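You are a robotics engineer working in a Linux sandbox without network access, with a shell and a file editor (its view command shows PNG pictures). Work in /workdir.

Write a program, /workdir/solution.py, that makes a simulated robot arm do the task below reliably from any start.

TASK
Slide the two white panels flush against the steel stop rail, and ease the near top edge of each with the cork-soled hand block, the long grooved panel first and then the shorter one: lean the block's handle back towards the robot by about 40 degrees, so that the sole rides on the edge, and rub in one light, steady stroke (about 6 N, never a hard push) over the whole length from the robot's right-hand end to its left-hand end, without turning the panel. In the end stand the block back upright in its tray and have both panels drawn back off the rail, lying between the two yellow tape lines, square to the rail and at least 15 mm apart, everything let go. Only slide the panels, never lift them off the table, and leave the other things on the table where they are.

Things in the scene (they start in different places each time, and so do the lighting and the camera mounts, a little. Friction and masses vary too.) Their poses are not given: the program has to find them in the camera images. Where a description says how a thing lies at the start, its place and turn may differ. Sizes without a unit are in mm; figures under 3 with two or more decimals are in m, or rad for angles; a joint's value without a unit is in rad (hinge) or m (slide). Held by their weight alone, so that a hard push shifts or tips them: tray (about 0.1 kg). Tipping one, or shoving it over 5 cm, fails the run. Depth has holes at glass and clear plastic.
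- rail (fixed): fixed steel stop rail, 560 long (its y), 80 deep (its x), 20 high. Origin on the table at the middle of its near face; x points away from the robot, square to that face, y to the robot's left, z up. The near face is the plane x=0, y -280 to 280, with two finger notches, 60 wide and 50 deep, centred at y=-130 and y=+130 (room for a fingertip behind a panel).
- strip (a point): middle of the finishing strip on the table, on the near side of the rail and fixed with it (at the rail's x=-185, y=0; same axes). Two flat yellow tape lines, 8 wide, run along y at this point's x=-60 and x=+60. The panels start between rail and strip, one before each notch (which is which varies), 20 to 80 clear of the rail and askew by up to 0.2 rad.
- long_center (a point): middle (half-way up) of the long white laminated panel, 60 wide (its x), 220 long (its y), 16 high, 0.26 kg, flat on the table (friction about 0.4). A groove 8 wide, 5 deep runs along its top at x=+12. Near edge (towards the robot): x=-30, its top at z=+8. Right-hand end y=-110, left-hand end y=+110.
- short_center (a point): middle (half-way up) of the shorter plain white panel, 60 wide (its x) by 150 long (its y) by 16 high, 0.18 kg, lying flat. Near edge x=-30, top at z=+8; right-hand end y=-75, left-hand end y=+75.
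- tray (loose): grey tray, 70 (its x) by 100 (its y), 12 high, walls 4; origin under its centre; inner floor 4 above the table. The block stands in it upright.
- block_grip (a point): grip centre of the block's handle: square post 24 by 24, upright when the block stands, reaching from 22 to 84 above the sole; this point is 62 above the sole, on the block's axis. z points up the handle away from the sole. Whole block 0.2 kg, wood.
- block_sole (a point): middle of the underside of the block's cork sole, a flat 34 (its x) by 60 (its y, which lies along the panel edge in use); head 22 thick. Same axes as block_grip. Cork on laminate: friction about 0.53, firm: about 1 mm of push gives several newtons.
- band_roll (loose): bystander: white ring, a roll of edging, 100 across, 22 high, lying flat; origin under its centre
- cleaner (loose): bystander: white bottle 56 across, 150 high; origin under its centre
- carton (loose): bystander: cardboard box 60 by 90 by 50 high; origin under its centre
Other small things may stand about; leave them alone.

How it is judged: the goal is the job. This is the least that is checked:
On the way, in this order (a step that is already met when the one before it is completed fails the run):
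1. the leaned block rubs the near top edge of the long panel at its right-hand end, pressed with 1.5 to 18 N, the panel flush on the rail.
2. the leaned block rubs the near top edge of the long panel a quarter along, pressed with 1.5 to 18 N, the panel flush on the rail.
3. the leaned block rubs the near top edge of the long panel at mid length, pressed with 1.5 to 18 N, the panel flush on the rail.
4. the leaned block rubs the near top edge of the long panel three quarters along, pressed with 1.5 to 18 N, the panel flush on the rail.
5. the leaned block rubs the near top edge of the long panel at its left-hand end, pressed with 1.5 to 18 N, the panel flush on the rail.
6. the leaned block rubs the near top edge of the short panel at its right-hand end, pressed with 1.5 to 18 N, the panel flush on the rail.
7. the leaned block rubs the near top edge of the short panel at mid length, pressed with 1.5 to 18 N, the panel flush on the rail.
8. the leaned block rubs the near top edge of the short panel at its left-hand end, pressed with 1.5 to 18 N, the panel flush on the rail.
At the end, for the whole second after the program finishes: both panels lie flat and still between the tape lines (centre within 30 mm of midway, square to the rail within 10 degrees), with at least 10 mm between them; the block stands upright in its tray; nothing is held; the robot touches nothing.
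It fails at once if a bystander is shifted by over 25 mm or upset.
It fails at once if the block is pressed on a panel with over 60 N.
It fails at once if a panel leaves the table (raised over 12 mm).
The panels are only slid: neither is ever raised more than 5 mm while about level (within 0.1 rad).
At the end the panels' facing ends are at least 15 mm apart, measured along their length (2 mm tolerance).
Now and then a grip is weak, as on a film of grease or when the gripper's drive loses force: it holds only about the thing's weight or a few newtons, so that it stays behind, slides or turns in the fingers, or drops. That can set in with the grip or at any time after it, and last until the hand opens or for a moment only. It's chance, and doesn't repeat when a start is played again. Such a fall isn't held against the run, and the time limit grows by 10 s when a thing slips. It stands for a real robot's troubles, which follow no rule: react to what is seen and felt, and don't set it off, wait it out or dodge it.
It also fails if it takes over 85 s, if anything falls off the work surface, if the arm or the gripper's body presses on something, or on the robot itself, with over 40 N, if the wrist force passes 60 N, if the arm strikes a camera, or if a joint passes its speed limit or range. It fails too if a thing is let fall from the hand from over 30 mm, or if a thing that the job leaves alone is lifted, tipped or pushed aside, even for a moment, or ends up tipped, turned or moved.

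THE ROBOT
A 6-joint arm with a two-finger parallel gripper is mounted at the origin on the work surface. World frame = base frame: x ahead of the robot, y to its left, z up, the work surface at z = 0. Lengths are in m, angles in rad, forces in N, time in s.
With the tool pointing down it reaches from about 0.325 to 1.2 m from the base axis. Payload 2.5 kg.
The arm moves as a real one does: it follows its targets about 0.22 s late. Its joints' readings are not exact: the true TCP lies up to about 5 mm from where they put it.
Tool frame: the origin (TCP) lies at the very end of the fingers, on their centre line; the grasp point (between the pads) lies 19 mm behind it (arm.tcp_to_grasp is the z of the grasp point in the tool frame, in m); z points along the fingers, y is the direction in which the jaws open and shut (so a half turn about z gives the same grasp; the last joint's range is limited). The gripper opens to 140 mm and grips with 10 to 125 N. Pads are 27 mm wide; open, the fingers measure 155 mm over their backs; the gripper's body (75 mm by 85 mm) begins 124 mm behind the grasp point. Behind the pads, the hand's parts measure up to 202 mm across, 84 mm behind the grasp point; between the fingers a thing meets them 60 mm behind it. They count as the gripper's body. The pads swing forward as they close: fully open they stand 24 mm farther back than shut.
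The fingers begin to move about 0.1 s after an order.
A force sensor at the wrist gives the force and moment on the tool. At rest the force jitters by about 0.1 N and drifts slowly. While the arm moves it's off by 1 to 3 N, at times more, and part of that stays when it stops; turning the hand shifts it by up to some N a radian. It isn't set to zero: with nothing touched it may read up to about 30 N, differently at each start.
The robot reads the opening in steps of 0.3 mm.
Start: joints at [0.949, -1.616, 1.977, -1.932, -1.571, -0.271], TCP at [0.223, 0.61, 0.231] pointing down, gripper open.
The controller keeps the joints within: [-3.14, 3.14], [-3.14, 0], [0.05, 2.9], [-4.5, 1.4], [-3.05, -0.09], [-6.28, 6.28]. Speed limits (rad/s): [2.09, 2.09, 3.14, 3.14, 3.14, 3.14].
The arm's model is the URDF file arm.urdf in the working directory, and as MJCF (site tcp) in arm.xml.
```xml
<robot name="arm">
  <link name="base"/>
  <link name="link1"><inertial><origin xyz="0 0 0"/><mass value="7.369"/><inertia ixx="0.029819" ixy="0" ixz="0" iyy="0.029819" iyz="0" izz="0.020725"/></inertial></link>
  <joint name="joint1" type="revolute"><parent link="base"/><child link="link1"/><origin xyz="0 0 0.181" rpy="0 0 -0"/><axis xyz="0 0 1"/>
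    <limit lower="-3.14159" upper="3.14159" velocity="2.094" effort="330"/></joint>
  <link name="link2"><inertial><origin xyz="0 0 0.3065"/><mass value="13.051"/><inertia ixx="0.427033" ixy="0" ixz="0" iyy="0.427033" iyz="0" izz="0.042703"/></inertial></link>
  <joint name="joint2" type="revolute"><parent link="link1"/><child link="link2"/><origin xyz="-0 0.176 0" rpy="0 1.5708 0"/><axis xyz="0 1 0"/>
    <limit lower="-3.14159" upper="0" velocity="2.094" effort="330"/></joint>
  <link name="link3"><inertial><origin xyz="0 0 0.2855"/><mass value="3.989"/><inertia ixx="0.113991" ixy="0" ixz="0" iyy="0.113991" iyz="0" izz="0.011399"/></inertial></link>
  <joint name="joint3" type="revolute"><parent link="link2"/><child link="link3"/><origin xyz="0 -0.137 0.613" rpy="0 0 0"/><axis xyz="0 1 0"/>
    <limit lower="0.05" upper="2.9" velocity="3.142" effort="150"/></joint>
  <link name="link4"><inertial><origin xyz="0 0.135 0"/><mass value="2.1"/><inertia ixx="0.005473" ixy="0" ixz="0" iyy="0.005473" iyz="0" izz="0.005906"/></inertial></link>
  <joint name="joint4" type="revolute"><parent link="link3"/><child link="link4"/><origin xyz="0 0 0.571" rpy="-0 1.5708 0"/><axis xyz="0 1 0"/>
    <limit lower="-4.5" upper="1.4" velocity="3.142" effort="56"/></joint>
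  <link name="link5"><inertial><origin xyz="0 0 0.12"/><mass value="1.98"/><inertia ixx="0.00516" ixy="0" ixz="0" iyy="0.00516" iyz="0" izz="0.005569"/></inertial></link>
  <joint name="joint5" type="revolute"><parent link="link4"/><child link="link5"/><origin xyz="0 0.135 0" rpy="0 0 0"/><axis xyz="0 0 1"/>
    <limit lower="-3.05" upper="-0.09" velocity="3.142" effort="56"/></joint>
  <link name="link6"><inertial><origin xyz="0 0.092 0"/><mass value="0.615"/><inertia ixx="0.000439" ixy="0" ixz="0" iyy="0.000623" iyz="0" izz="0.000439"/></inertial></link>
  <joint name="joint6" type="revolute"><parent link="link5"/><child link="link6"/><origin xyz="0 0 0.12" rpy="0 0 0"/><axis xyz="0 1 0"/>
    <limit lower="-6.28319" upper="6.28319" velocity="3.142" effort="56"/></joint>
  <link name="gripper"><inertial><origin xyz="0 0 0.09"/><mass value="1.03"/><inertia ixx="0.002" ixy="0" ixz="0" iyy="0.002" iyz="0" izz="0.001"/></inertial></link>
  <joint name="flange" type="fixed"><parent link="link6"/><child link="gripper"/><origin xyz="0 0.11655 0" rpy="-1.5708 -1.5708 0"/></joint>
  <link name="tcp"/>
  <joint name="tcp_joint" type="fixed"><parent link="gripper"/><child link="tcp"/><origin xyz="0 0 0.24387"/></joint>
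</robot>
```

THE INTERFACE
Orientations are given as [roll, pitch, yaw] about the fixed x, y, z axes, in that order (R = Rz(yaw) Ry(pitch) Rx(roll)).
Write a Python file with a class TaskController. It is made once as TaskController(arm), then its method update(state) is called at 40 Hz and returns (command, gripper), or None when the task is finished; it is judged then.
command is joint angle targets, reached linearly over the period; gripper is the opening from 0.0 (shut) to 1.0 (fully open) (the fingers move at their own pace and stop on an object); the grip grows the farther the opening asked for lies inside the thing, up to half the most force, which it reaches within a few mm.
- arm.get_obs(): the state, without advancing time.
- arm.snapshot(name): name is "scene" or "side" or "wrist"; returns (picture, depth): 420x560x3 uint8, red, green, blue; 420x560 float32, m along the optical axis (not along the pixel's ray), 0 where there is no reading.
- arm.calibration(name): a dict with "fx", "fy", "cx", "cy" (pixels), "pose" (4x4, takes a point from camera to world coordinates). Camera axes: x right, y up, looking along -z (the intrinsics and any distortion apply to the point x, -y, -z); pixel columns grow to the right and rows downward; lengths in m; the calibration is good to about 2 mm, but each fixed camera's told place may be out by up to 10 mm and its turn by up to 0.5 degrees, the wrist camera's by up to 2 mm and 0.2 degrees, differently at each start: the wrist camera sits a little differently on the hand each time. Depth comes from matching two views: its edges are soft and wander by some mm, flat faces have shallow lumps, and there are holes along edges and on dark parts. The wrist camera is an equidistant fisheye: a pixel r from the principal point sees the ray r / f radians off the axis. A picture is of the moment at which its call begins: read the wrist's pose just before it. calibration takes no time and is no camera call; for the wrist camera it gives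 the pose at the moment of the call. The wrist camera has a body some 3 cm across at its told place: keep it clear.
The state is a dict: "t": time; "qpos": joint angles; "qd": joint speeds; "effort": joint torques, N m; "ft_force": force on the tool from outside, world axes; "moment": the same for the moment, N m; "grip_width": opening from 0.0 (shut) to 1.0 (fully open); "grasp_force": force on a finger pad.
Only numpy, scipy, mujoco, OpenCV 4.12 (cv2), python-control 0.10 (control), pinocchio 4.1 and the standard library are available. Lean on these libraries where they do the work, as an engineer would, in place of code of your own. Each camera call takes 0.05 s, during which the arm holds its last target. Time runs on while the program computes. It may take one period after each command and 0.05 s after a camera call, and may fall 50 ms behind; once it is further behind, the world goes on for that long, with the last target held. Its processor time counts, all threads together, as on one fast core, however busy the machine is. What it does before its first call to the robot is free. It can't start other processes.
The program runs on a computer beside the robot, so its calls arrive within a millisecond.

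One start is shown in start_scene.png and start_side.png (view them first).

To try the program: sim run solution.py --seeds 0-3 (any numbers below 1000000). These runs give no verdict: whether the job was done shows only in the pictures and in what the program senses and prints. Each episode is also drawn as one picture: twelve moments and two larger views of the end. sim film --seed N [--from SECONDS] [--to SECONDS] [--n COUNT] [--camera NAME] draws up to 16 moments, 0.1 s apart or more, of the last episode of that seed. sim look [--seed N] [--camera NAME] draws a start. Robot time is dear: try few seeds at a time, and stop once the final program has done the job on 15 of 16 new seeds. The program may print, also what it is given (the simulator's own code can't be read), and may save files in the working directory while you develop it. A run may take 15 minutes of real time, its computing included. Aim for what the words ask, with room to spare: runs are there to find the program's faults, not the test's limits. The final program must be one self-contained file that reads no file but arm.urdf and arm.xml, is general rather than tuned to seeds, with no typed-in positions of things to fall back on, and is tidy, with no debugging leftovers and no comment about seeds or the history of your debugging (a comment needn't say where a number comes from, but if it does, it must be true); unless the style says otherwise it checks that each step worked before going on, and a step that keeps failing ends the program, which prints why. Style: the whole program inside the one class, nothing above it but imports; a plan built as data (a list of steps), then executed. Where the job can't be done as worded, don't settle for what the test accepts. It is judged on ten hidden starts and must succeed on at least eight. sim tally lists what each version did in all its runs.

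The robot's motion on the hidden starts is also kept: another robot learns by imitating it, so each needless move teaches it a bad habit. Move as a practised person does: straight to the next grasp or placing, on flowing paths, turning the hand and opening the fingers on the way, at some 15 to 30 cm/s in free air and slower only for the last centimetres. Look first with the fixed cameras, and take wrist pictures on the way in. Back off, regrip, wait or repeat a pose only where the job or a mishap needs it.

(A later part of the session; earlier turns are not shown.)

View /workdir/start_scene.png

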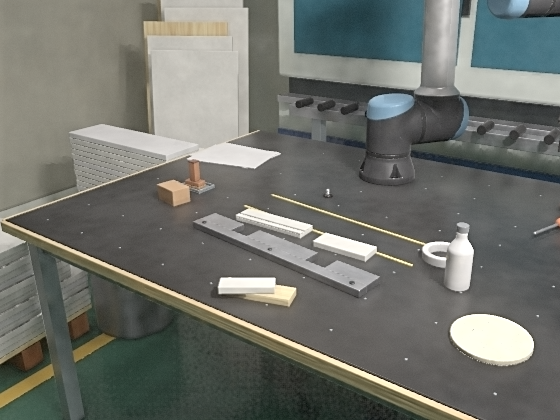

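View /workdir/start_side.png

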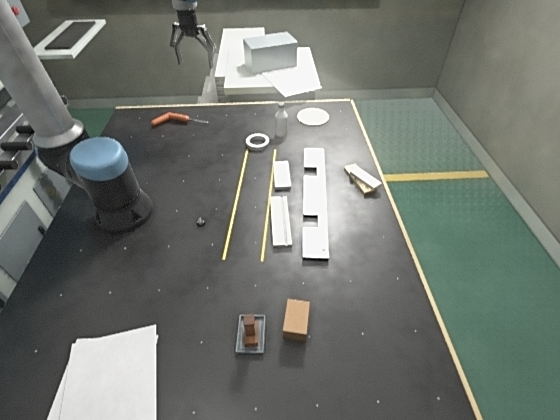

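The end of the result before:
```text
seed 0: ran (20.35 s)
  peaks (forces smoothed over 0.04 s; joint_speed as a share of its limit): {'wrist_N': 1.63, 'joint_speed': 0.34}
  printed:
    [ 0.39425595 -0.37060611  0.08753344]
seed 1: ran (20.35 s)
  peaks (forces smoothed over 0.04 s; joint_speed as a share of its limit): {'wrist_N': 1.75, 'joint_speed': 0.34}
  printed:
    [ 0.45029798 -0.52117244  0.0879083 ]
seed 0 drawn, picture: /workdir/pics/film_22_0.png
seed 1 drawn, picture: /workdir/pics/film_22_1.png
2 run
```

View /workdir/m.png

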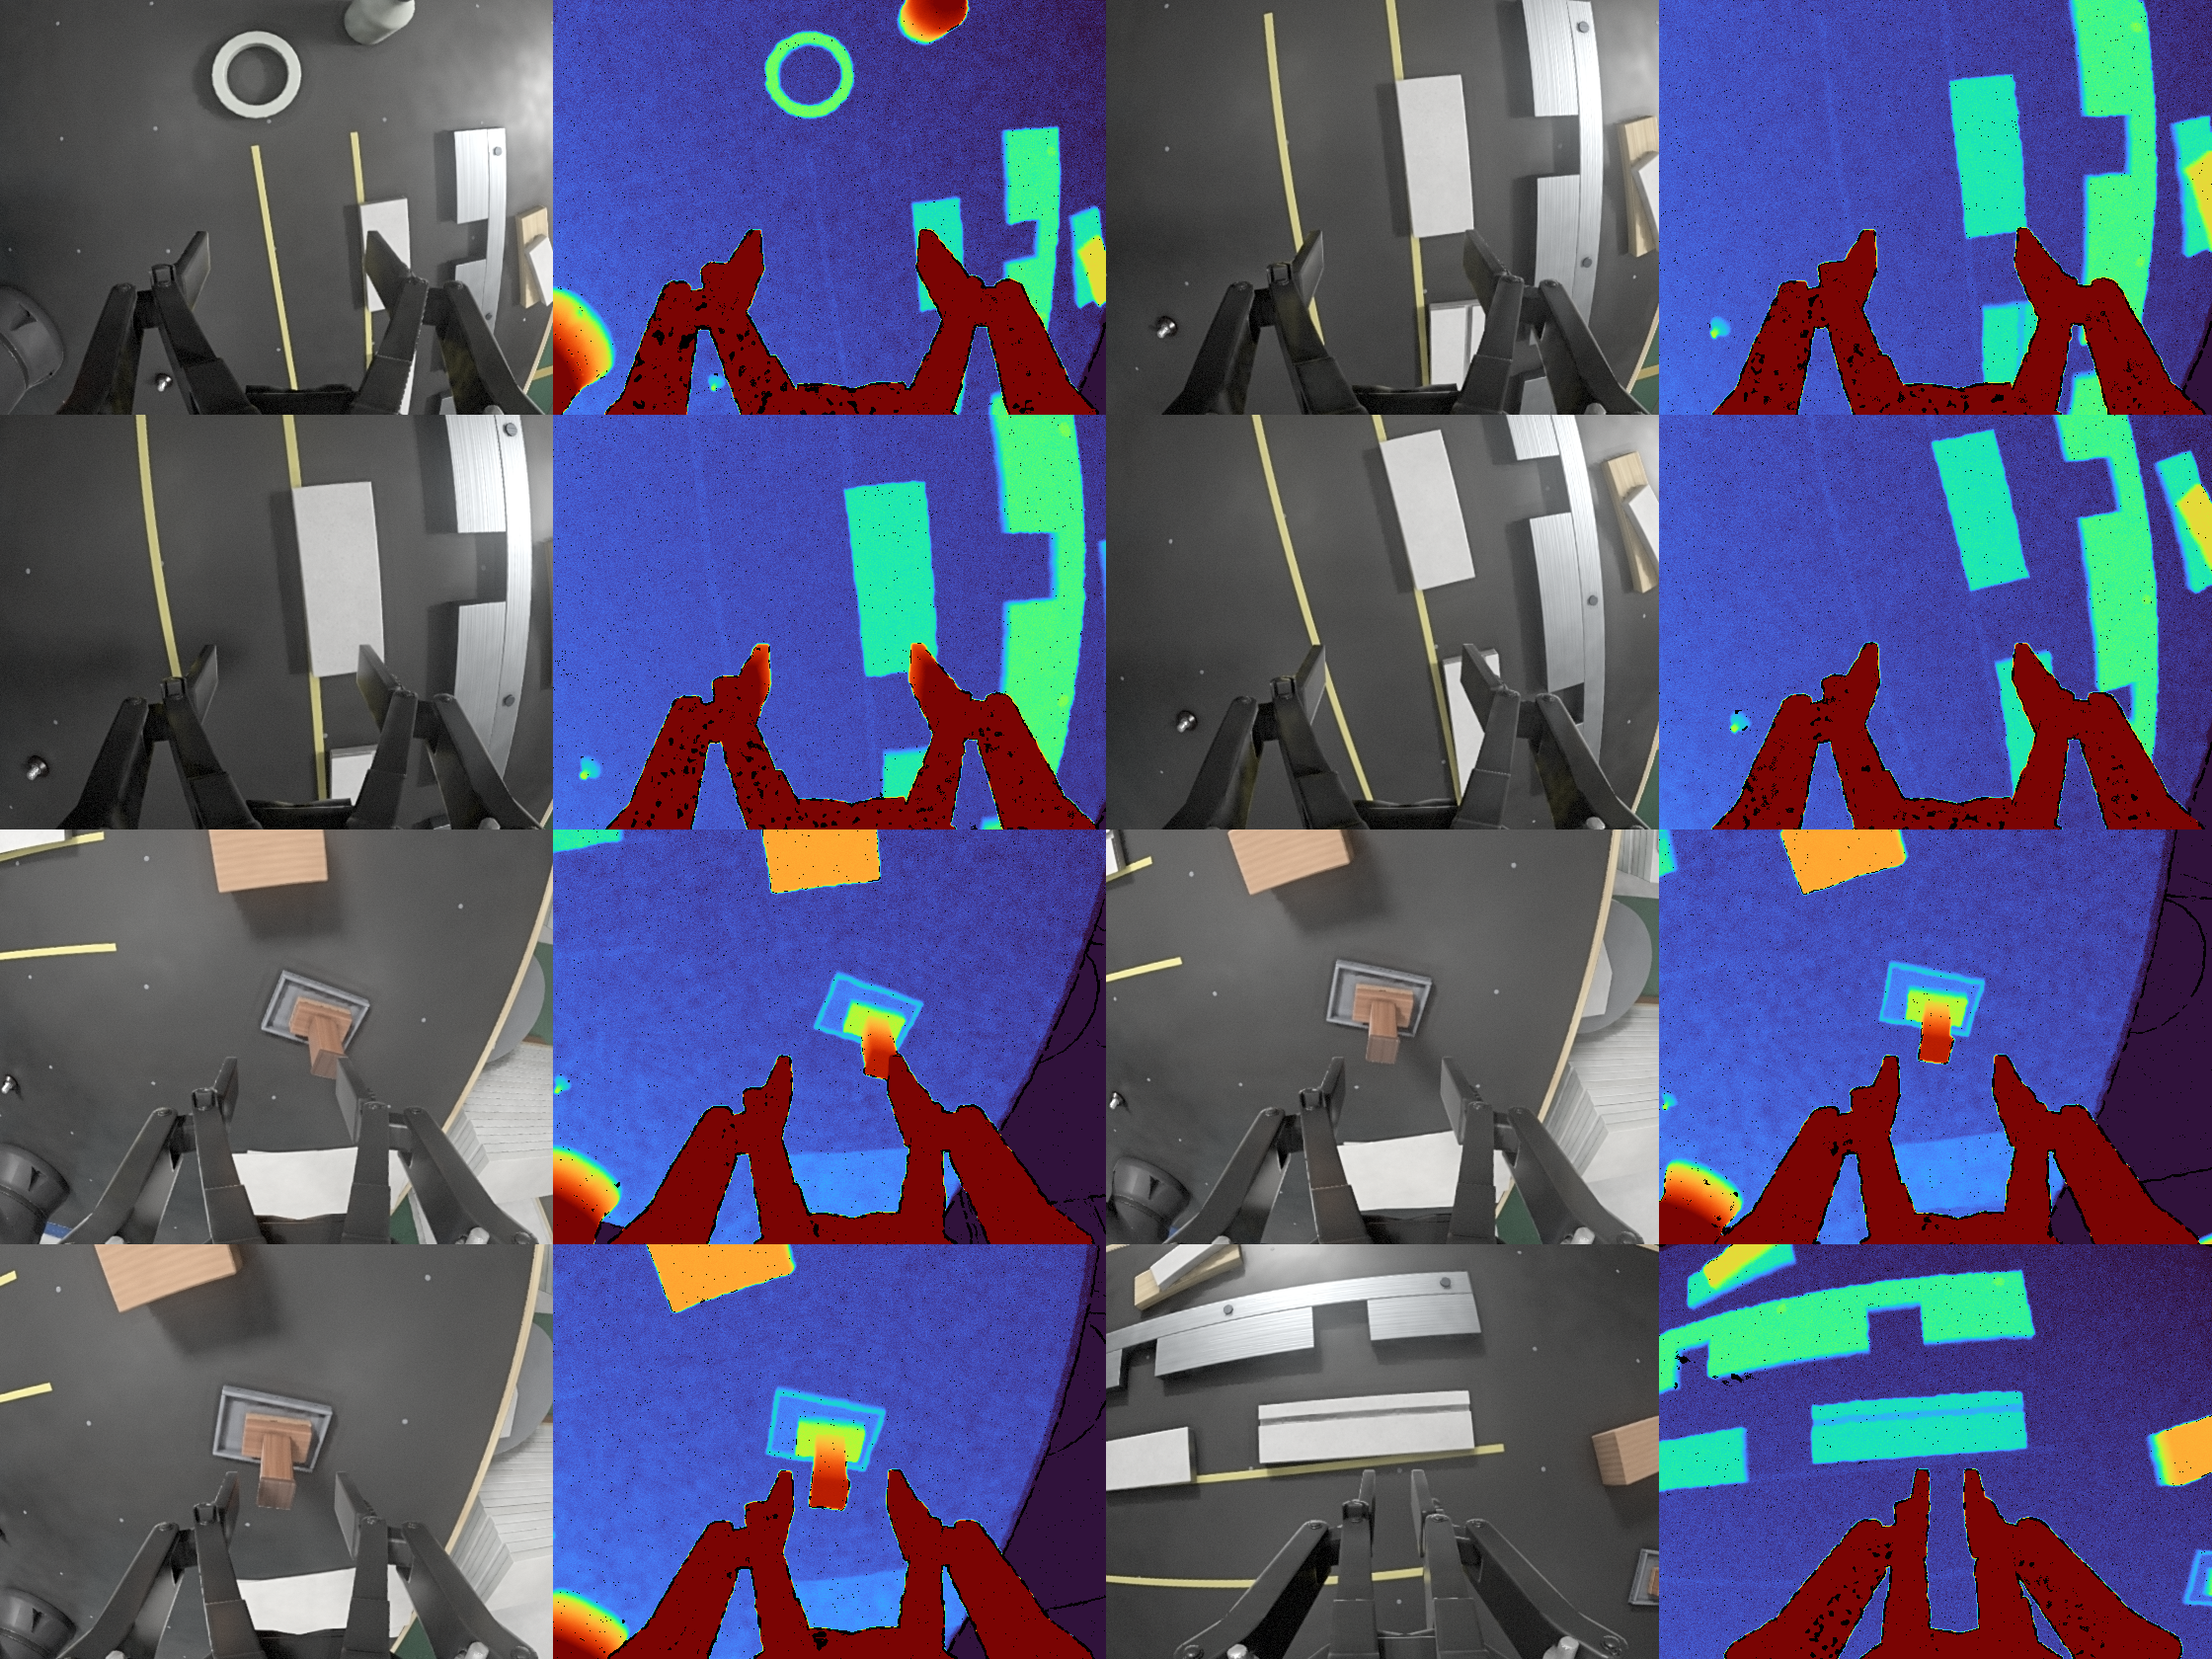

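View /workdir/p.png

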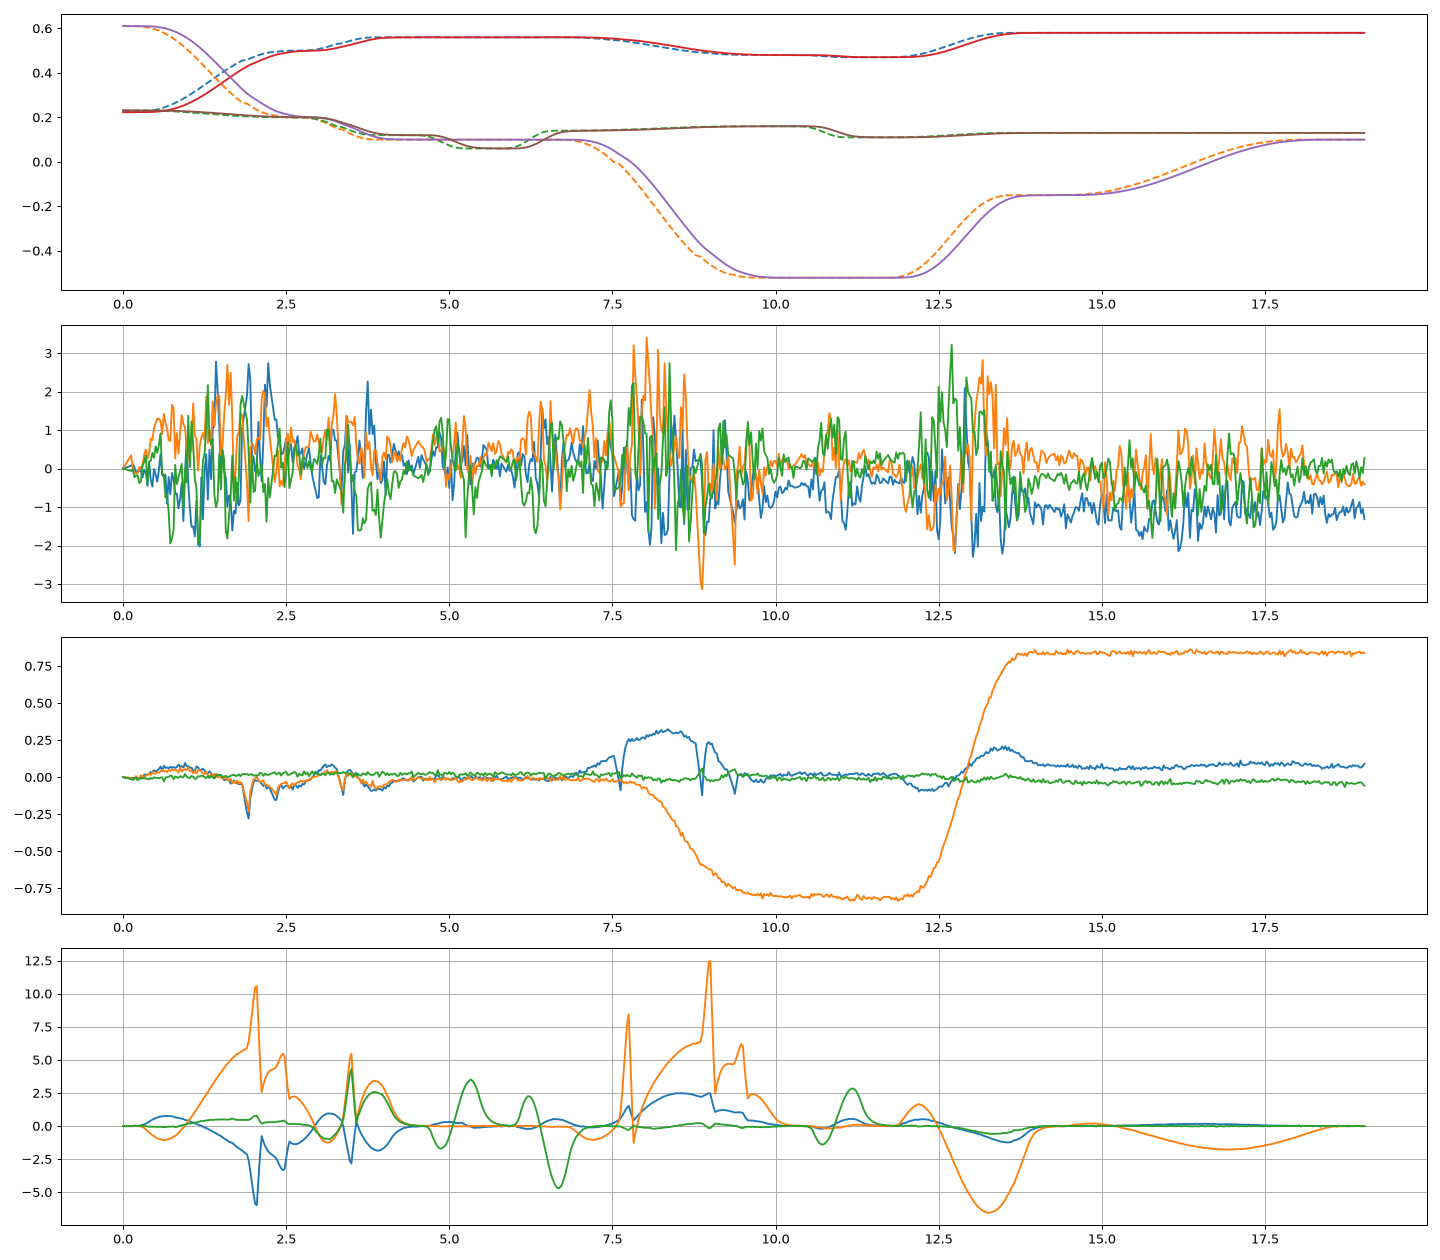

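```bash
cd /workdir; cat > solution.py <<'E'
import os
from collections import Counter, deque
from types import SimpleNamespace

import cv2
import numpy as np
import pinocchio as pin
from scipy.optimize import least_squares
from scipy.special import expit


class TaskController:
    """Slides two panels to a rail, eases their near edges with a hand block, and tidies up.

    The plan is a list of steps. Each step is a generator that yields once per control period.
    A hand pose is (x, y, z, heading, tilt): the jaws stay level, the heading is that of the
    hand's camera side, and a positive tilt leans the hand back from its heading.
    The place of a flat thing (rail, panel, tray) is (x, y, yaw).
    """

    class Mishap(Exception):
        """A step went wrong; the remedy lists the steps to run before it is tried again."""

        def __init__(self, reason, *remedy):
            super().__init__(reason)
            self.remedy = list(remedy)

    DT = 0.025
    TRIES = 4
    UP = np.array([0.0, 0.0, 1.0, 0.0, 0.0])

    # The things, in m.
    LENGTH = {"long": 0.220, "short": 0.150}
    HEIGHT = {"rail": 0.020, "long": 0.016, "short": 0.016, "tray": 0.012}
    WIDTH = 0.060
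    NOTCH_Y = 0.130
    STRIP_X = -0.185
    TRAY_FLOOR = 0.004
    HANDLE = 0.024
    GRIP_HEIGHT = 0.062

    # The hand, in m.
    SPAN = 0.140
    PAD_WIDTH = 0.027

    # How the job is done.
    FAST, NEAR, SLIDE, RUB, CREEP = 0.28, 0.12, 0.10, 0.055, 0.008  # m/s
    TURN = 1.1                   # rad/s
    PANEL_OPEN, PANEL_SHUT = 0.080, 0.056
    BLOCK_OPEN, BLOCK_SHUT = 0.060, 0.012
    TIP_HEIGHT = 0.003           # of the TCP on a panel; the parted fingers end some mm higher
    OUTER_END = 0.222            # how far from the rail's middle a panel may reach
    LEAN = np.radians(40)
    GRIP_TILT = np.radians(-22)  # leaves the arm room to lean the block close to its base
    SOLE_SHIFT = 0.002           # the edge rides this far below the sole's middle, sparing the table
    PRESS = 6.0                  # N

    def __init__(self, arm):
        folder = os.path.dirname(os.path.abspath(__file__)) if "__file__" in globals() else "."
        self.model = pin.buildModelFromUrdf("arm.urdf")
        self.data = self.model.createData()
        self.tcp = self.model.getFrameId("tcp")
        self.arm = arm
        self.smoothing = np.hanning(14)[1:-1] / np.hanning(14).sum()
        self.forces = deque(maxlen=8)
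        self.rays = {}
        self.place = {}      # flat things
        self.floor = {}      # height of the table at each of them, as the arm reads it
        self.side = {}       # the notch that each panel belongs to: +1 left, -1 right
        self.block = None    # pose of the block while it is not held
        self.held = None     # pose of the block in the tool frame while it is
        self.job = None

    # ------------------------------------------------------------------ plan

    def make_plan(self):
        first, second = sorted(self.LENGTH, key=lambda n: np.linalg.norm(self.place[n][:2] - self.goal[:2]))
        return [
            ("seat_panel", first),
            ("seat_panel", second),
            ("take_block",),
            ("ease_edge", "long"),
            ("ease_edge", "short"),
            ("stow_block",),
            ("draw_panel", second),
            ("draw_panel", first),
        ]

    def execute(self):
        plan = deque([("survey",)])
        failures = Counter()
        while plan:
            step = plan.popleft()
            self.note("step", step)
            try:
                yield from getattr(self, step[0])(*step[1:])
            except self.Mishap as mishap:
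                failures[step] += 1
                print(f"{self.state['t']:.1f} s, {' '.join(step)}: {mishap}")
                if failures[step] >= self.TRIES:
                    print(f"Giving up: {' '.join(step)} failed {self.TRIES} times.")
                    return
                plan.extendleft(reversed(mishap.remedy + [step]))
                continue
            if step == ("survey",):
                plan.extend(self.make_plan())
        yield from self.settle()
        print(f"Done after {self.state['t']:.1f} s.")

    def note(self, *a):
        pass

    def update(self, state):
        self.state = state
        self.forces.append(np.array(state["ft_force"]))
        if self.job is None:
            self.joints = np.array(state["qpos"])
            self.opening = self.SPAN
            self.restart(self.hand())
            self.job = self.execute()
        try:
            next(self.job)
        except StopIteration:
            return None
        self.trail = np.vstack([self.trail[1:], self.goal])
        wanted = self.solve(self.smoothing @ self.trail, self.joints)
        limit = 0.8 * self.model.velocityLimit * self.DT
        step = wanted - self.joints
        self.joints = self.joints + step / max(1.0, np.max(np.abs(step) / limit))
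        return self.joints, self.opening / self.SPAN

    # ----------------------------------------------------------------- steps

    def survey(self):
        """Finds everything with the fixed camera that looks along the rail."""
        yield
        view = self.look("side")
        self.level(view, np.hypot(*view.points[:, :2].T) < 1.0)
        for name in ("rail", "long", "short"):
            self.search(view, name)
            self.fit_flat(view, [name], 0.003)
        for name in self.LENGTH:
            self.side[name] = np.sign(self.on_rail(name)[1])
        if self.side["long"] == self.side["short"]:
            raise self.Mishap("the panels are not one before each notch")
        self.block = self.find_handle(view)
        tall = view.solid & (view.height > 0.03) & (view.height < 0.2)
        tall &= np.hypot(*view.points[:, :2].T) > 0.25
        tall &= np.linalg.norm(view.points[:, :2] - self.block.translation[:2], axis=1) > 0.04
        self.obstacles = np.unique(np.round(np.c_[view.points[tall, :2], view.height[tall]], 2), axis=0)
        self.note("survey", self.place, self.block.translation)

    def seat_panel(self, name):
        """Slides a panel square, and on until it is felt to meet the rail."""
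        yield from self.grip_panel(name)
        flush = self.panel_goal(name, -self.WIDTH / 2)
        ahead = self.direction(self.place["rail"][2])
        gap = -self.WIDTH / 2 - self.on_rail(name)[0]
        yield from self.move(flush - min(0.014, gap) * ahead, self.SLIDE, self.keep_flat)
        yield from self.move(flush - min(0.003, gap) * ahead, 0.04, self.keep_flat)
        met = yield from self.feel(ahead, 0.010, 5.0)
        self.note("seat", met, (self.hand() - flush) * 1000)
        yield from self.release_panel(name)
        if not met or self.rail_gap(name) > 0.002:
            raise self.Mishap("the panel is not flush on the rail")

    def draw_panel(self, name):
        """Draws a panel straight back to the middle of the strip."""
        yield from self.grip_panel(name)
        yield from self.move(self.panel_goal(name, self.STRIP_X), self.SLIDE * 1.3, self.keep_flat)
        yield from self.settle(0.003)
        yield from self.release_panel(name)
        x, y, yaw = self.on_rail(name)
        self.note("drawn", x, y, yaw)
        if abs(x - self.STRIP_X) > 0.012 or abs(yaw) > 0.07 or abs(y - self.station(name)) > 0.015:
            raise self.Mishap("the panel does not lie square between the tape lines")

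    def grip_panel(self, name):
        self.opening = self.PANEL_OPEN
        yield from self.travel(self.panel_grip(name), 0.11)
        self.see_panel(name)
        yield from self.descend(self.panel_grip(name))
        yield from self.close(self.PANEL_SHUT)
        self.note("gripped", self.width(), self.state["grasp_force"], self.force())
        if abs(self.width() - self.WIDTH) > 0.005:
            yield from self.let_go(self.PANEL_OPEN)
            raise self.Mishap("the fingers did not close on the panel")

    def release_panel(self, name):
        """Lets go, and looks at the panel while the hand rises."""
        x, y, _, heading, _ = self.hand()
        yaw = heading - np.pi / 2
        self.place[name] = np.r_[[x, y] - self.grip_offset(name) * self.direction(heading)[:2], yaw]
        yield from self.let_go(self.PANEL_OPEN)
        yield from self.move(self.goal + 0.06 * self.UP, 0.18)
        self.see_panel(name)

    def take_block(self):
        """Grips the upright block by its handle and lifts it."""
        self.opening = self.BLOCK_OPEN
        yield from self.travel(self.handle_grip(), 0.10)
        yield from self.move(self.goal - 0.015 * self.UP, self.NEAR)
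        self.see_block()
        yield from self.descend(self.handle_grip())
        yield from self.close(self.BLOCK_SHUT)
        self.note("gripped", self.width(), self.state["grasp_force"], self.force())
        if abs(self.width() - self.HANDLE) > 0.004:
            yield from self.let_go(self.BLOCK_OPEN)
            raise self.Mishap("the fingers did not close on the handle")
        self.held = self.frame(self.hand()).inverse() * self.block
        self.home = self.block.copy()
        yield from self.move(self.goal + 0.03 * self.UP, self.NEAR)

    def ease_edge(self, name):
        """One stroke along the panel's near top edge, from right to left."""
        end = self.LENGTH[name] / 2 - 0.002
        yield from self.travel(self.rub_pose(name, -end, 0.02), 0.035)
        view = self.see_panel(name)
        self.see_held(view)
        yield from self.move(self.rub_pose(name, -end, 0.02), self.NEAR)
        yield from self.move(self.rub_pose(name, -end, 0.005), 0.05)
        yield from self.settle()
        self.tare()
        start = self.rub_pose(name, -end, 0.0)
        into = (start - self.rub_pose(name, -end, 1.0))
        met = yield from self.feel(into, 0.012, 1.5)
        self.note("touch", met, (self.hand() - start) @ into * 1000)
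        record = []

        def press():
            force = -self.force(2) @ into[:3]
            record.append(force)
            self.nudge(into * np.clip(0.0004 * (self.PRESS - force), -0.01, 0.003) * self.DT)

        for _ in range(60):
            press()
            yield
            if record[-1] > 0.75 * self.PRESS:
                break
        record.clear()
        yield from self.move(self.goal + self.rub_pose(name, end, 0.0) - start, self.RUB, press)
        yield from self.settle(0.003, press)
        self.note("stroke", np.min(record), np.mean(record), np.max(record), (self.hand() - start) @ into * 1000)
        yield from self.move(self.goal - 0.015 * into, 0.08)
        yield from self.move(self.goal + 0.025 * self.UP, self.NEAR)
        view = self.see_panel(name)
        self.see_held(view)

    def stow_block(self):
        """Stands the block upright in its tray."""
        yield from self.travel(self.carry_pose(self.home), 0.06)
        self.see_held(self.look("wrist"))
        yield from self.descend(self.carry_pose(self.home) + 0.003 * self.UP)
        met = yield from self.feel(-self.UP, 0.012, 2.0)
        self.note("down", met, (self.hand() - self.carry_pose(self.home)) * 1000)
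        self.block = self.frame(self.hand()) * self.held
        self.held = None
        yield from self.let_go(self.BLOCK_OPEN)
        yield from self.move(self.goal + 0.07 * self.UP, 0.18)
        self.see_block()

    # ------------------------------------------------------ poses for the job

    def station(self, name):
        """Where along the rail a panel's middle belongs."""
        return self.side[name] * min(self.NOTCH_Y, self.OUTER_END - self.LENGTH[name] / 2)

    def grip_offset(self, name):
        """Where along a panel it is gripped, so that the far finger enters the notch."""
        return self.side[name] * self.NOTCH_Y - self.station(name)

    def panel_grip(self, name):
        offset = self.grip_offset(name)
        if self.rail_gap(name) < 0.015:
            offset = self.side[name] * self.NOTCH_Y - self.on_rail(name)[1]
        return np.r_[self.to_world(self.place[name], [0.0, offset]), self.floor[name] + self.TIP_HEIGHT,
                     self.place[name][2] + np.pi / 2, 0.0]

    def panel_goal(self, name, x):
        """The hand pose that holds a panel square, its middle at x in the rail's frame."""
        rail = self.place["rail"]
        return np.r_[self.to_world(rail, [x, self.side[name] * self.NOTCH_Y]), self.goal[2], rail[2] + np.pi / 2, 0.0]

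    def handle_grip(self):
        yaw = self.wrap(np.arctan2(self.block.rotation[1, 0], self.block.rotation[0, 0]), np.pi)
        pose = np.r_[self.block.act(np.array([0.0, 0.0, self.GRIP_HEIGHT])), yaw, self.GRIP_TILT]
        pose[:3] -= self.arm.tcp_to_grasp * self.frame(pose).rotation[:, 2]
        return pose

    def rub_pose(self, name, along, above):
        """The hand pose that holds the leaned sole over a point of the panel's near top edge."""
        rail = self.place["rail"]
        edge = self.to_world(rail, [-self.WIDTH, self.on_rail(name)[1] + along])
        turn = pin.rpy.rpyToMatrix(0.0, -self.LEAN, rail[2])
        sole = np.r_[edge, self.floor[name] + self.HEIGHT[name]] + turn @ [self.SOLE_SHIFT, 0.0, above]
        return self.carry_pose(pin.SE3(turn, sole))

    def carry_pose(self, block):
        """The hand pose that brings the held block to the given pose."""
        pose = self.pose(block * self.held.inverse())
        pose[:3] = block.translation - self.frame(pose).rotation @ self.held.translation
        return pose

    def on_rail(self, name):
        rail, place = self.place["rail"], self.place[name]
        return np.r_[self.to_local(rail, place[:2]), place[2] - rail[2]]

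    def rail_gap(self, name):
        """The gap between panel and rail at its wider end."""
        x, _, yaw = self.on_rail(name)
        return -x - self.WIDTH / 2 + abs(np.sin(yaw)) * self.LENGTH[name] / 2

    # ---------------------------------------------------------------- motion

    def move(self, goal, speed, each=None):
        """Leads the hand along a straight line; the smoothing in update rounds off the corners.

        each is called every period and ends the move by returning True.
        """
        way = goal - self.goal
        duration = max(np.linalg.norm(way[:3]) / speed, np.abs(way[3:]).max() / self.TURN)
        count = int(np.ceil(duration / self.DT))
        for _ in range(count):
            if each and each():
                return True
            self.goal = self.goal + way / count
            yield
        return False

    def settle(self, within=0.0007, each=None):
        """Lets the arm catch up with its goal."""
        for _ in range(40):
            if each and each():
                return True
            if np.linalg.norm((self.hand() - self.goal) * [1, 1, 1, 0.1, 0.1]) < within:
                break
            yield
        return False

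    def travel(self, target, above):
        """Goes to a point above the target, passing over whatever stands on the way."""
        line = np.linspace(self.goal[:2], target[:2], 20)
        reach = np.linalg.norm(self.obstacles[:, None, :2] - line, axis=2).min(axis=1)
        clear = np.max(self.obstacles[:, 2] + 0.03 - 2 * np.maximum(reach - 0.08, 0), initial=0.05)
        if self.held is not None:
            clear += np.linalg.norm(self.held.translation) + 0.005
        if self.goal[2] < clear:
            yield from self.move(self.goal + (clear - self.goal[2]) * self.UP, 0.18)
        hover = target + max(above, clear - target[2]) * self.UP
        way = hover - self.goal
        yield from self.move(hover - way * min(1.0, 0.04 / np.linalg.norm(way[:3])), self.FAST)
        yield from self.move(hover, 0.18)

    def descend(self, target):
        """Comes down on the target, slowing for the last centimetres, and stops at any bump."""
        self.tare()

        def bumped():
            return self.force(2)[2] > 8.0

        drop = self.goal[2] - target[2]
        hit = (yield from self.move(target + max(0.6 * drop, 0.0) * self.UP, 0.15, bumped)) \
            or (yield from self.move(target + min(0.015, 0.5 * drop) * self.UP, self.NEAR, bumped)) \
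            or (yield from self.move(target, 0.05, bumped)) \
            or (yield from self.settle(0.0012, bumped))
        if hit:
            self.restart(self.hand())
            yield from self.move(self.goal + 0.04 * self.UP, self.NEAR)
            raise self.Mishap("bumped into something on the way down")
        self.tare(4)

    def feel(self, way, reach, force):
        """Creeps along a direction until something pushes back; returns whether it did."""
        def touching():
            return -self.force(2) @ way[:3] > force

        met = (yield from self.move(self.goal + reach * way, self.CREEP, touching)) \
            or (yield from self.settle(each=touching))
        if met:
            self.restart(self.goal + (self.hand() - self.goal) @ way * way)
        return met

    def keep_flat(self):
        """Follows the table with a gripped panel, neither lifting it nor bearing down."""
        self.nudge(self.UP * np.clip(0.0001 * (self.force(2)[2] - 1.0), -0.001, 0.004) * self.DT)

    def close(self, opening):
        self.opening = opening
        widths = deque(maxlen=4)
        for tick in range(80):
            yield
            widths.append(self.width())
            if tick > 8 and np.ptp(widths) < 0.0004:
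                break

    def let_go(self, opening):
        self.opening = opening
        start = self.width()
        for _ in range(40):
            yield
            if self.width() > min(start + 0.004, opening - 0.002):
                break

    def nudge(self, offset):
        """Shifts the path at once, bypassing the smoothing."""
        self.goal = self.goal + offset
        self.trail += offset

    def restart(self, pose):
        self.goal = pose.copy()
        self.trail = np.tile(pose, (len(self.smoothing), 1))

    def tare(self, count=8):
        self.zero = np.mean(list(self.forces)[-count:], axis=0)

    def force(self, count=3):
        return np.mean(list(self.forces)[-count:], axis=0) - self.zero

    def width(self):
        return self.state["grip_width"] * self.SPAN

    # ------------------------------------------------------------ kinematics

    def tool(self, joints):
        pin.framesForwardKinematics(self.model, self.data, joints)
        return self.data.oMf[self.tcp].copy()

    def hand(self):
        return self.pose(self.tool(np.array(self.state["qpos"])))

    def solve(self, pose, joints, rounds=3):
        """Inverse kinematics, by damped Newton steps from the given joint angles."""
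        wanted = self.frame(pose)
        for _ in range(rounds):
            now = self.tool(joints)
            error = np.r_[wanted.translation - now.translation, pin.log3(wanted.rotation @ now.rotation.T)]
            jac = pin.computeFrameJacobian(self.model, self.data, joints, self.tcp, pin.LOCAL_WORLD_ALIGNED)
            step = np.linalg.solve(jac.T @ jac + 1e-6 * np.eye(6), jac.T @ error)
            joints = np.clip(joints + step / max(1.0, np.abs(step).max() / 0.3),
                             self.model.lowerPositionLimit + 0.03, self.model.upperPositionLimit - 0.03)
        return joints

    @staticmethod
    def frame(pose):
        return pin.SE3(pin.rpy.rpyToMatrix(np.pi, -pose[4], pose[3]), np.array(pose[:3]))

    @staticmethod
    def pose(frame):
        turn = frame.rotation
        return np.r_[frame.translation, np.arctan2(turn[0, 1], -turn[1, 1]), np.arctan2(turn[2, 0], -turn[2, 2])]

    @staticmethod
    def direction(yaw):
        return np.array([np.cos(yaw), np.sin(yaw), 0.0, 0.0, 0.0])

    @staticmethod
    def wrap(angle, period):
        return (angle + period / 2) % period - period / 2

    @staticmethod
    def to_world(place, xy):
        c, s = np.cos(place[2]), np.sin(place[2])
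        return place[:2] + np.asarray(xy) @ [[c, s], [-s, c]]

    @staticmethod
    def to_local(place, xy):
        c, s = np.cos(place[2]), np.sin(place[2])
        return (xy - place[:2]) @ [[c, -s], [s, c]]

    # ---------------------------------------------------------------- vision

    def look(self, camera):
        """Takes a picture and turns it into points in the world."""
        tool = self.tool(np.array(self.arm.get_obs()["qpos"]))
        lens = self.arm.calibration(camera)
        picture, depth = self.arm.snapshot(camera)
        stride = 2 if camera == "wrist" else 1
        if camera not in self.rays:
            v, u = np.mgrid[:depth.shape[0]:stride, :depth.shape[1]:stride]
            x, y = (u - lens["cx"]) / lens["fx"], (v - lens["cy"]) / lens["fy"]
            radius = np.maximum(np.hypot(x, y), 1e-9)
            spread = np.tan(radius) / radius if camera == "wrist" else 1.0
            self.rays[camera] = np.dstack([x * spread, -y * spread, -np.ones_like(x)]).reshape(-1, 3)
        depth = np.ascontiguousarray(cv2.medianBlur(depth, 3)[::stride, ::stride])
        jump = cv2.morphologyEx(depth, cv2.MORPH_GRADIENT, np.ones((3, 3), np.uint8))
        pose = np.asarray(lens["pose"])
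        return SimpleNamespace(
            tool=tool, eye=pose[:3, 3], shape=depth.shape, valid=depth.ravel() > 0,
            points=(self.rays[camera] * depth.reshape(-1, 1)) @ pose[:3, :3].T + pose[:3, 3],
            solid=((depth > 0) & (jump < 0.012 * stride * depth + 0.003)).ravel(),
            colour=cv2.cvtColor(np.ascontiguousarray(picture[::stride, ::stride]), cv2.COLOR_RGB2HSV).reshape(-1, 3))

    def level(self, view, region):
        """Fits the table's plane within a region, and gives each point its height above it."""
        sample = view.points[region & view.solid & (np.abs(view.points[:, 2]) < 0.035)]
        if len(sample) < 300:
            raise self.Mishap("the table is not in view")
        sample = sample[::1 + len(sample) // 3000]
        basis = np.c_[sample[:, :2], np.ones(len(sample))]
        plane = np.array([0.0, 0.0, np.percentile(sample[:, 2], 30)])
        for band in (0.007, 0.004, 0.003, 0.002):
            near = np.abs(basis @ plane - sample[:, 2]) < band
            plane = np.linalg.lstsq(basis[near], sample[near, 2], rcond=None)[0]
        view.plane = plane
        view.height = view.points[:, 2] - view.points[:, :2] @ plane[:2] - plane[2]
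        hidden = (~view.valid | (view.height > 0.027)).reshape(view.shape).astype(np.uint8)
        view.low = (cv2.dilate(hidden, np.ones((5, 5), np.uint8)).ravel() == 0) & (view.height > -0.01)

    @staticmethod
    def box(points, centre, half):
        """Signed distance from a rectangle or a cuboid."""
        out = np.abs(points - centre) - half
        return np.linalg.norm(np.maximum(out, 0), axis=-1) + np.minimum(out.max(axis=-1), 0)

    def outline(self, name, xy):
        """Signed distance from a flat thing's outline, in its own frame."""
        x, y = xy[..., 0], np.abs(xy[..., 1])
        if name == "rail":
            notch = np.maximum(x - 0.05, np.abs(y - self.NOTCH_Y) - 0.03)
            return np.maximum(np.maximum(np.abs(x - 0.04) - 0.04, y - 0.28), -notch)
        if name == "tray":
            return np.abs(np.maximum(np.abs(x) - 0.033, y - 0.048)) - 0.002
        return np.maximum(np.abs(x) - self.WIDTH / 2, y - self.LENGTH[name] / 2)

    def search(self, view, name):
        """Finds the rail or a panel anywhere in a view, by matching its outline to a height map."""
        cell, corner, shape = 0.005, np.array([0.2, -0.7]), (180, 280)
        points, height = view.points[view.valid, :2], view.height[view.valid]
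        vote = np.where(np.abs(height - self.HEIGHT[name]) < 0.008, 1.0, -1.0)
        for other in {"rail", "long", "short"}.intersection(self.place) - {name}:
            vote[self.outline(other, self.to_local(self.place[other], points)) < 0.003] = -1.0
        index = np.round((points - corner) / cell).astype(int)
        keep = np.all((index >= 0) & (index < shape), axis=1) & (height < 0.03)
        index = np.ravel_multi_index(index[keep].T, shape)
        total, count = (cv2.blur(np.bincount(index, weights, np.prod(shape)).reshape(shape).astype(np.float32), (3, 3))
                        for weights in (vote[keep], None))
        votes = total / np.maximum(count, 0.01)
        size = 64 if name == "rail" else 28
        grid = np.moveaxis(np.mgrid[-size:size + 1, -size:size + 1], 0, -1) * cell
        best = (0.9, None)
        for yaw in np.arange(-0.6, 0.61, 0.03 if name == "rail" else 0.06):
            distance = self.outline(name, self.to_local(np.array([0.0, 0.0, yaw]), grid))
            inside, around = distance < 0, (distance > 0) & (distance < 0.015)
            score = cv2.filter2D(votes, -1, (inside / inside.sum() - around / around.sum()).astype(np.float32))
            if score.max() > best[0]:
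                best = (score.max(), np.r_[corner + cell * np.array(np.unravel_index(score.argmax(), shape)), yaw])
        self.note("search", name, best)
        if best[1] is None:
            raise self.Mishap(f"cannot find the {name} piece")
        self.place[name] = best[1]

    def fit_flat(self, view, names, blur):
        """Shifts and turns the named things, as one, until their outlines explain the heights seen.

        Returns the share of the points near their outlines that is left unexplained.
        """
        points, height = view.points[view.low], view.height[view.low]
        distance = np.min([self.outline(n, self.to_local(self.place[n], points[:, :2])) for n in names], axis=0)
        chosen = np.flatnonzero(np.abs(distance) < 4 * blur + 0.005)
        if len(chosen) < 100:
            return 1.0
        chosen = chosen[::1 + len(chosen) // 1200]
        points, height = points[chosen], height[chosen]
        slope = (view.eye - points)[:, :2] / (view.eye - points)[:, 2:]
        # A pixel reads high if its ray meets the thing at its top or half-way up its side.
        crossings = {n: points[:, :2] + slope * (self.HEIGHT[n] * np.array([[1.0], [0.5]]) - height)[..., None]
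                     for n in self.place}

        def relief(name, place):
            return self.HEIGHT[name] * expit(-self.outline(name, self.to_local(place, crossings[name])).min(axis=0) / blur)

        others = sum(relief(n, self.place[n]) for n in self.place if n not in names)
        pivot = np.r_[points[:, :2].mean(axis=0), 0.0]

        def moved(name, change):
            place = self.place[name]
            return np.r_[self.to_world(pivot + change, place[:2] - pivot[:2]), place[2] + change[2]]

        def misfit(change):
            return np.r_[sum(relief(n, moved(n, change)) for n in names) + others - height, change * [0.5, 0.5, 0.05]]

        fit = least_squares(misfit, np.zeros(3), x_scale=[0.01, 0.01, 0.1], loss="soft_l1", f_scale=0.004,
                            xtol=1e-2, ftol=1e-3, max_nfev=10)
        for name in names:
            self.place[name] = moved(name, fit.x)
            self.floor[name] = view.plane @ np.r_[self.place[name][:2], 1.0]
        return np.mean(np.abs(fit.fun) > 0.008)

    def see_panel(self, name):
        """Measures a panel and the rail beside it with the wrist camera."""
        view = self.look("wrist")
        self.level(view, np.linalg.norm(view.points[:, :2] - self.place[name][:2], axis=1) < 0.18)
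        self.fit_flat(view, ["rail", "long", "short"], 0.003)
        r = self.fit_flat(view, ["rail"], 0.001)
        p = self.fit_flat(view, [name], 0.001)
        if p > 0.06:
            self.search(view, name)
            self.fit_flat(view, [name], 0.003)
            if self.fit_flat(view, [name], 0.001) > 0.06:
                raise self.Mishap(f"cannot make out the {name} panel")
        self.note("see", name, r, p, self.place["rail"], self.on_rail(name), self.floor[name], view.plane[:2])
        return view

    def wood(self, view):
        hue, saturation = view.colour[:, 0], view.colour[:, 1]
        return view.solid & ((hue < 20) | (hue > 172)) & (saturation > 45)

    def find_handle(self, view):
        """The pose of the standing block, from the wooden patch at the height of its handle's top."""
        top = self.wood(view) & (np.abs(view.height - 0.082) < 0.014)
        count, labels, stats, _ = cv2.connectedComponentsWithStats(top.reshape(view.shape).astype(np.uint8))
        for label in 1 + np.argsort(-stats[1:, cv2.CC_STAT_AREA]):
            patch = view.points[labels.ravel() == label, :2]
            middle = np.median(patch, axis=0)
            if len(patch) >= 12 and np.ptp(patch, axis=0).max() < 0.05 and 0.3 < np.hypot(*middle) < 1.0:
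                return pin.SE3(np.eye(3), np.r_[middle, view.plane @ np.r_[middle, 1.0] + self.TRAY_FLOOR])
        raise self.Mishap("cannot find the block")

    def block_distance(self, pose, points):
        local = (points - pose.translation) @ pose.rotation
        return np.minimum(self.box(local, [0, 0, 0.011], [0.017, 0.030, 0.011]),
                          self.box(local, [0, 0, 0.043], [0.012, 0.012, 0.041]))

    def fit_block(self, points, guess, free):
        """Moves the block along its free axes (x, y, z, then turns about them) onto the points.

        Returns its pose and the share of the points that lie on it.
        """
        points = points[::1 + len(points) // 400]

        def moved(values):
            change = np.zeros(6)
            change[free] = values
            return guess * pin.SE3(pin.exp3(10 * change[3:]), change[:3])

        fit = least_squares(lambda values: np.r_[self.block_distance(moved(values), points), 0.1 * values],
                            np.zeros(len(free)), x_scale=0.01, loss="soft_l1", f_scale=0.001,
                            xtol=1e-3, ftol=1e-3, max_nfev=20)
        return moved(fit.x), np.mean(np.abs(fit.fun[:len(points)]) < 0.002)

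    def see_block(self):
        view = self.look("wrist")
        near = np.linalg.norm(view.points[:, :2] - self.block.translation[:2], axis=1)
        self.level(view, near < 0.15)
        guess = self.find_handle(view)
        near = np.linalg.norm(view.points[:, :2] - guess.translation[:2], axis=1)
        points = view.points[self.wood(view) & (near < 0.042) & (view.height < 0.1)]
        self.block, share = self.fit_block(points, guess, [0, 1, 2, 5])
        self.note("block", len(points), share, self.block.translation, pin.rpy.matrixToRpy(self.block.rotation), view.plane @ np.r_[guess.translation[:2], 1.0])

    def see_held(self, view):
        guess = view.tool * self.held
        points = view.points[self.wood(view)]
        points = points[self.block_distance(guess, points) < 0.02]
        pose, share = self.fit_block(points, guess, [0, 2, 4])
        change = guess.inverse() * pose
        self.note("held", len(points), share, change.translation * 1000, np.degrees(pin.log3(change.rotation)))
        self.held = view.tool.inverse() * pose
E
cat > dev/wrap.py <<'E'

import pickle as _pk, time as _tm
_Base = TaskController
class _Arm:
    def __init__(s, a): s.a=a; s.pics=[]; s.cal={}
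    def __getattr__(s,k): return getattr(s.a,k)
    def calibration(s,n):
        s.cal[n]=s.a.calibration(n); s.obs=s.a.get_obs(); return s.cal[n]
    def snapshot(s,n):
        p=s.a.snapshot(n); s.pics.append((n,p,s.cal[n],s.obs)); return p
class TaskController(_Base):
    def __init__(s, arm):
        np.set_printoptions(precision=4,suppress=True,linewidth=200,legacy='1.25')
        s.log=[]; s.notes=[]; super().__init__(_Arm(arm))
    def note(s,*a):
        s.notes.append(f"{s.state['t']:.2f} "+' '.join(f'{x:.4f}' if isinstance(x,float) else str(x) for x in a))
    def dump(s):
        sig=int(abs(s.log[0][0]['ft_force'][0])*1000)
        _pk.dump((s.log,s.arm.pics,s.notes),open(f'data/r_{sig}.pkl','wb')); print('LOG',sig)
    def update(s, st):
        t=_tm.process_time()
        try: r=super().update(st)
        except Exception:
            s.dump(); raise
        s.log.append((st,s.smoothing@s.trail,s.hand(),s.opening,getattr(s,'zero',np.zeros(3)),_tm.process_time()-t))
        if r is None or 84.5<st['t']<84.53: s.dump()
        return r
E
cat > dev/go.sh <<'E'
cd /workdir; cat solution.py dev/wrap.py $2 > dev/w.py; sim run dev/w.py --seeds $1 | tee dev/last.txt
E
cat > dev/off.py <<'E'
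import sys,pickle,glob,numpy as np,time
sys.path.insert(0,'/workdir')
from solution import TaskController as T
np.set_printoptions(precision=4,suppress=True,linewidth=200,legacy='1.25')
class A:
    tcp_to_grasp=-.0188
    def set(s,p,c,st): s.p,s.c,s.st=p,c,st
    def get_obs(s): return s.st
    def calibration(s,n): return s.c
    def snapshot(s,n): return s.p
def mk(v=True):
    a=A();c=T(a);c.note=(lambda *x:print('  ',*[f'{y:.4f}' if isinstance(y,float) else y for y in x])) if v else (lambda *x:0);return a,c
if __name__=='__main__':
    for f in sorted(glob.glob('data/p0*')):
        D=pickle.load(open(f,'rb'));a,c=mk(False);a.set(*D['side'],D['st']);t=time.process_time()
        list(c.survey());print(round(time.process_time()-t,2),c.place['rail'],c.on_rail('long'),c.on_rail('short'),c.block.translation,len(c.obstacles))
    for f in sorted(glob.glob('data/p1*')):
        log,pics=pickle.load(open(f,'rb'));a,c=mk();a.set(*pics[0][1:]);list(c.survey())
        n=max(c.side,key=c.side.get)
        for i,p in enumerate(pics[2:]):
            a.set(*p[1:]);t=time.process_time()
            try:
                if i<6:c.see_panel(n)
                elif i<10:c.see_block()
                else:c.see_panel('long')
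            except c.Mishap as e:print(e)
            print(i,round(time.process_time()-t,3))
E
OMP_NUM_THREADS=1 python3 dev/off.py
```

```text
0.76 [ 0.6578 -0.0514 -0.1174] [-0.0894 -0.1164  0.0896] [-0.0798  0.1417 -0.1685] [ 0.3971 -0.3745  0.0005] 9064
0.75 [ 0.6097 -0.0789 -0.0953] [-0.0765 -0.1287 -0.1399] [-0.0869  0.1258 -0.0226] [ 0.4607 -0.4499 -0.0011] 9072
0.74 [ 0.6636  0.0739 -0.0991] [-0.0988 -0.1235 -0.1612] [-0.0875  0.138  -0.1069] [ 0.5557 -0.4125  0.0008] 5166
0.71 [0.7174 0.0233 0.1092] [-0.0887 -0.1434 -0.0465] [-0.0976  0.1249  0.011 ] [ 0.4505 -0.5218  0.0003] 8645
0.74 [0.6665 0.0313 0.0165] [-0.0822 -0.1421 -0.1394] [-0.1083  0.1285  0.0298] [ 0.5111 -0.4483 -0.0036] 8517
0.71 [ 0.6542 -0.0435 -0.0492] [-0.1067  0.1293 -0.1813] [-0.1084 -0.1139 -0.1129] [ 0.3828 -0.329   0.0054] 9244
0.69 [ 0.6294 -0.0237 -0.0315] [-0.0725  0.1333 -0.0725] [-0.0831 -0.1405  0.1223] [ 0.5665 -0.4033  0.0062] 6586
0.71 [ 0.6347  0.1107 -0.0577] [-0.0804 -0.1325  0.1331] [-0.1008  0.141  -0.0873] [ 0.3661 -0.4479  0.004 ] 6450
0.68 [0.6286 0.0767 0.0672] [-0.0765  0.1291 -0.0421] [-0.1061 -0.1291 -0.0849] [ 0.3337 -0.2859  0.0025] 9417
0.76 [ 0.7015 -0.0497  0.0729] [-0.0845  0.1405  0.1562] [-0.108  -0.1325 -0.1805] [ 0.396 -0.404 -0.   ] 8141
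0.7 [ 0.6145  0.0402 -0.1095] [-0.1045  0.1408 -0.1522] [-0.0732 -0.1258 -0.0144] [ 0.3757 -0.4573  0.0151] 9313
Traceback (most recent call last):
  File "/workdir/dev/off.py", line 16, in <module>
    list(c.survey());print(round(time.process_time()-t,2),c.place['rail'],c.on_rail('long'),c.on_rail('short'),c.block.translation,len(c.obstacles))
    ~~~~^^^^^^^^^^^^
  File "/workdir/solution.py", line 146, in survey
    self.block = self.find_handle(view)
                 ~~~~~~~~~~~~~~~~^^^^^^
  File "/workdir/solution.py", line 617, in find_handle
    raise self.Mishap("cannot find the block")
solution.TaskController.Mishap: cannot find the block
```

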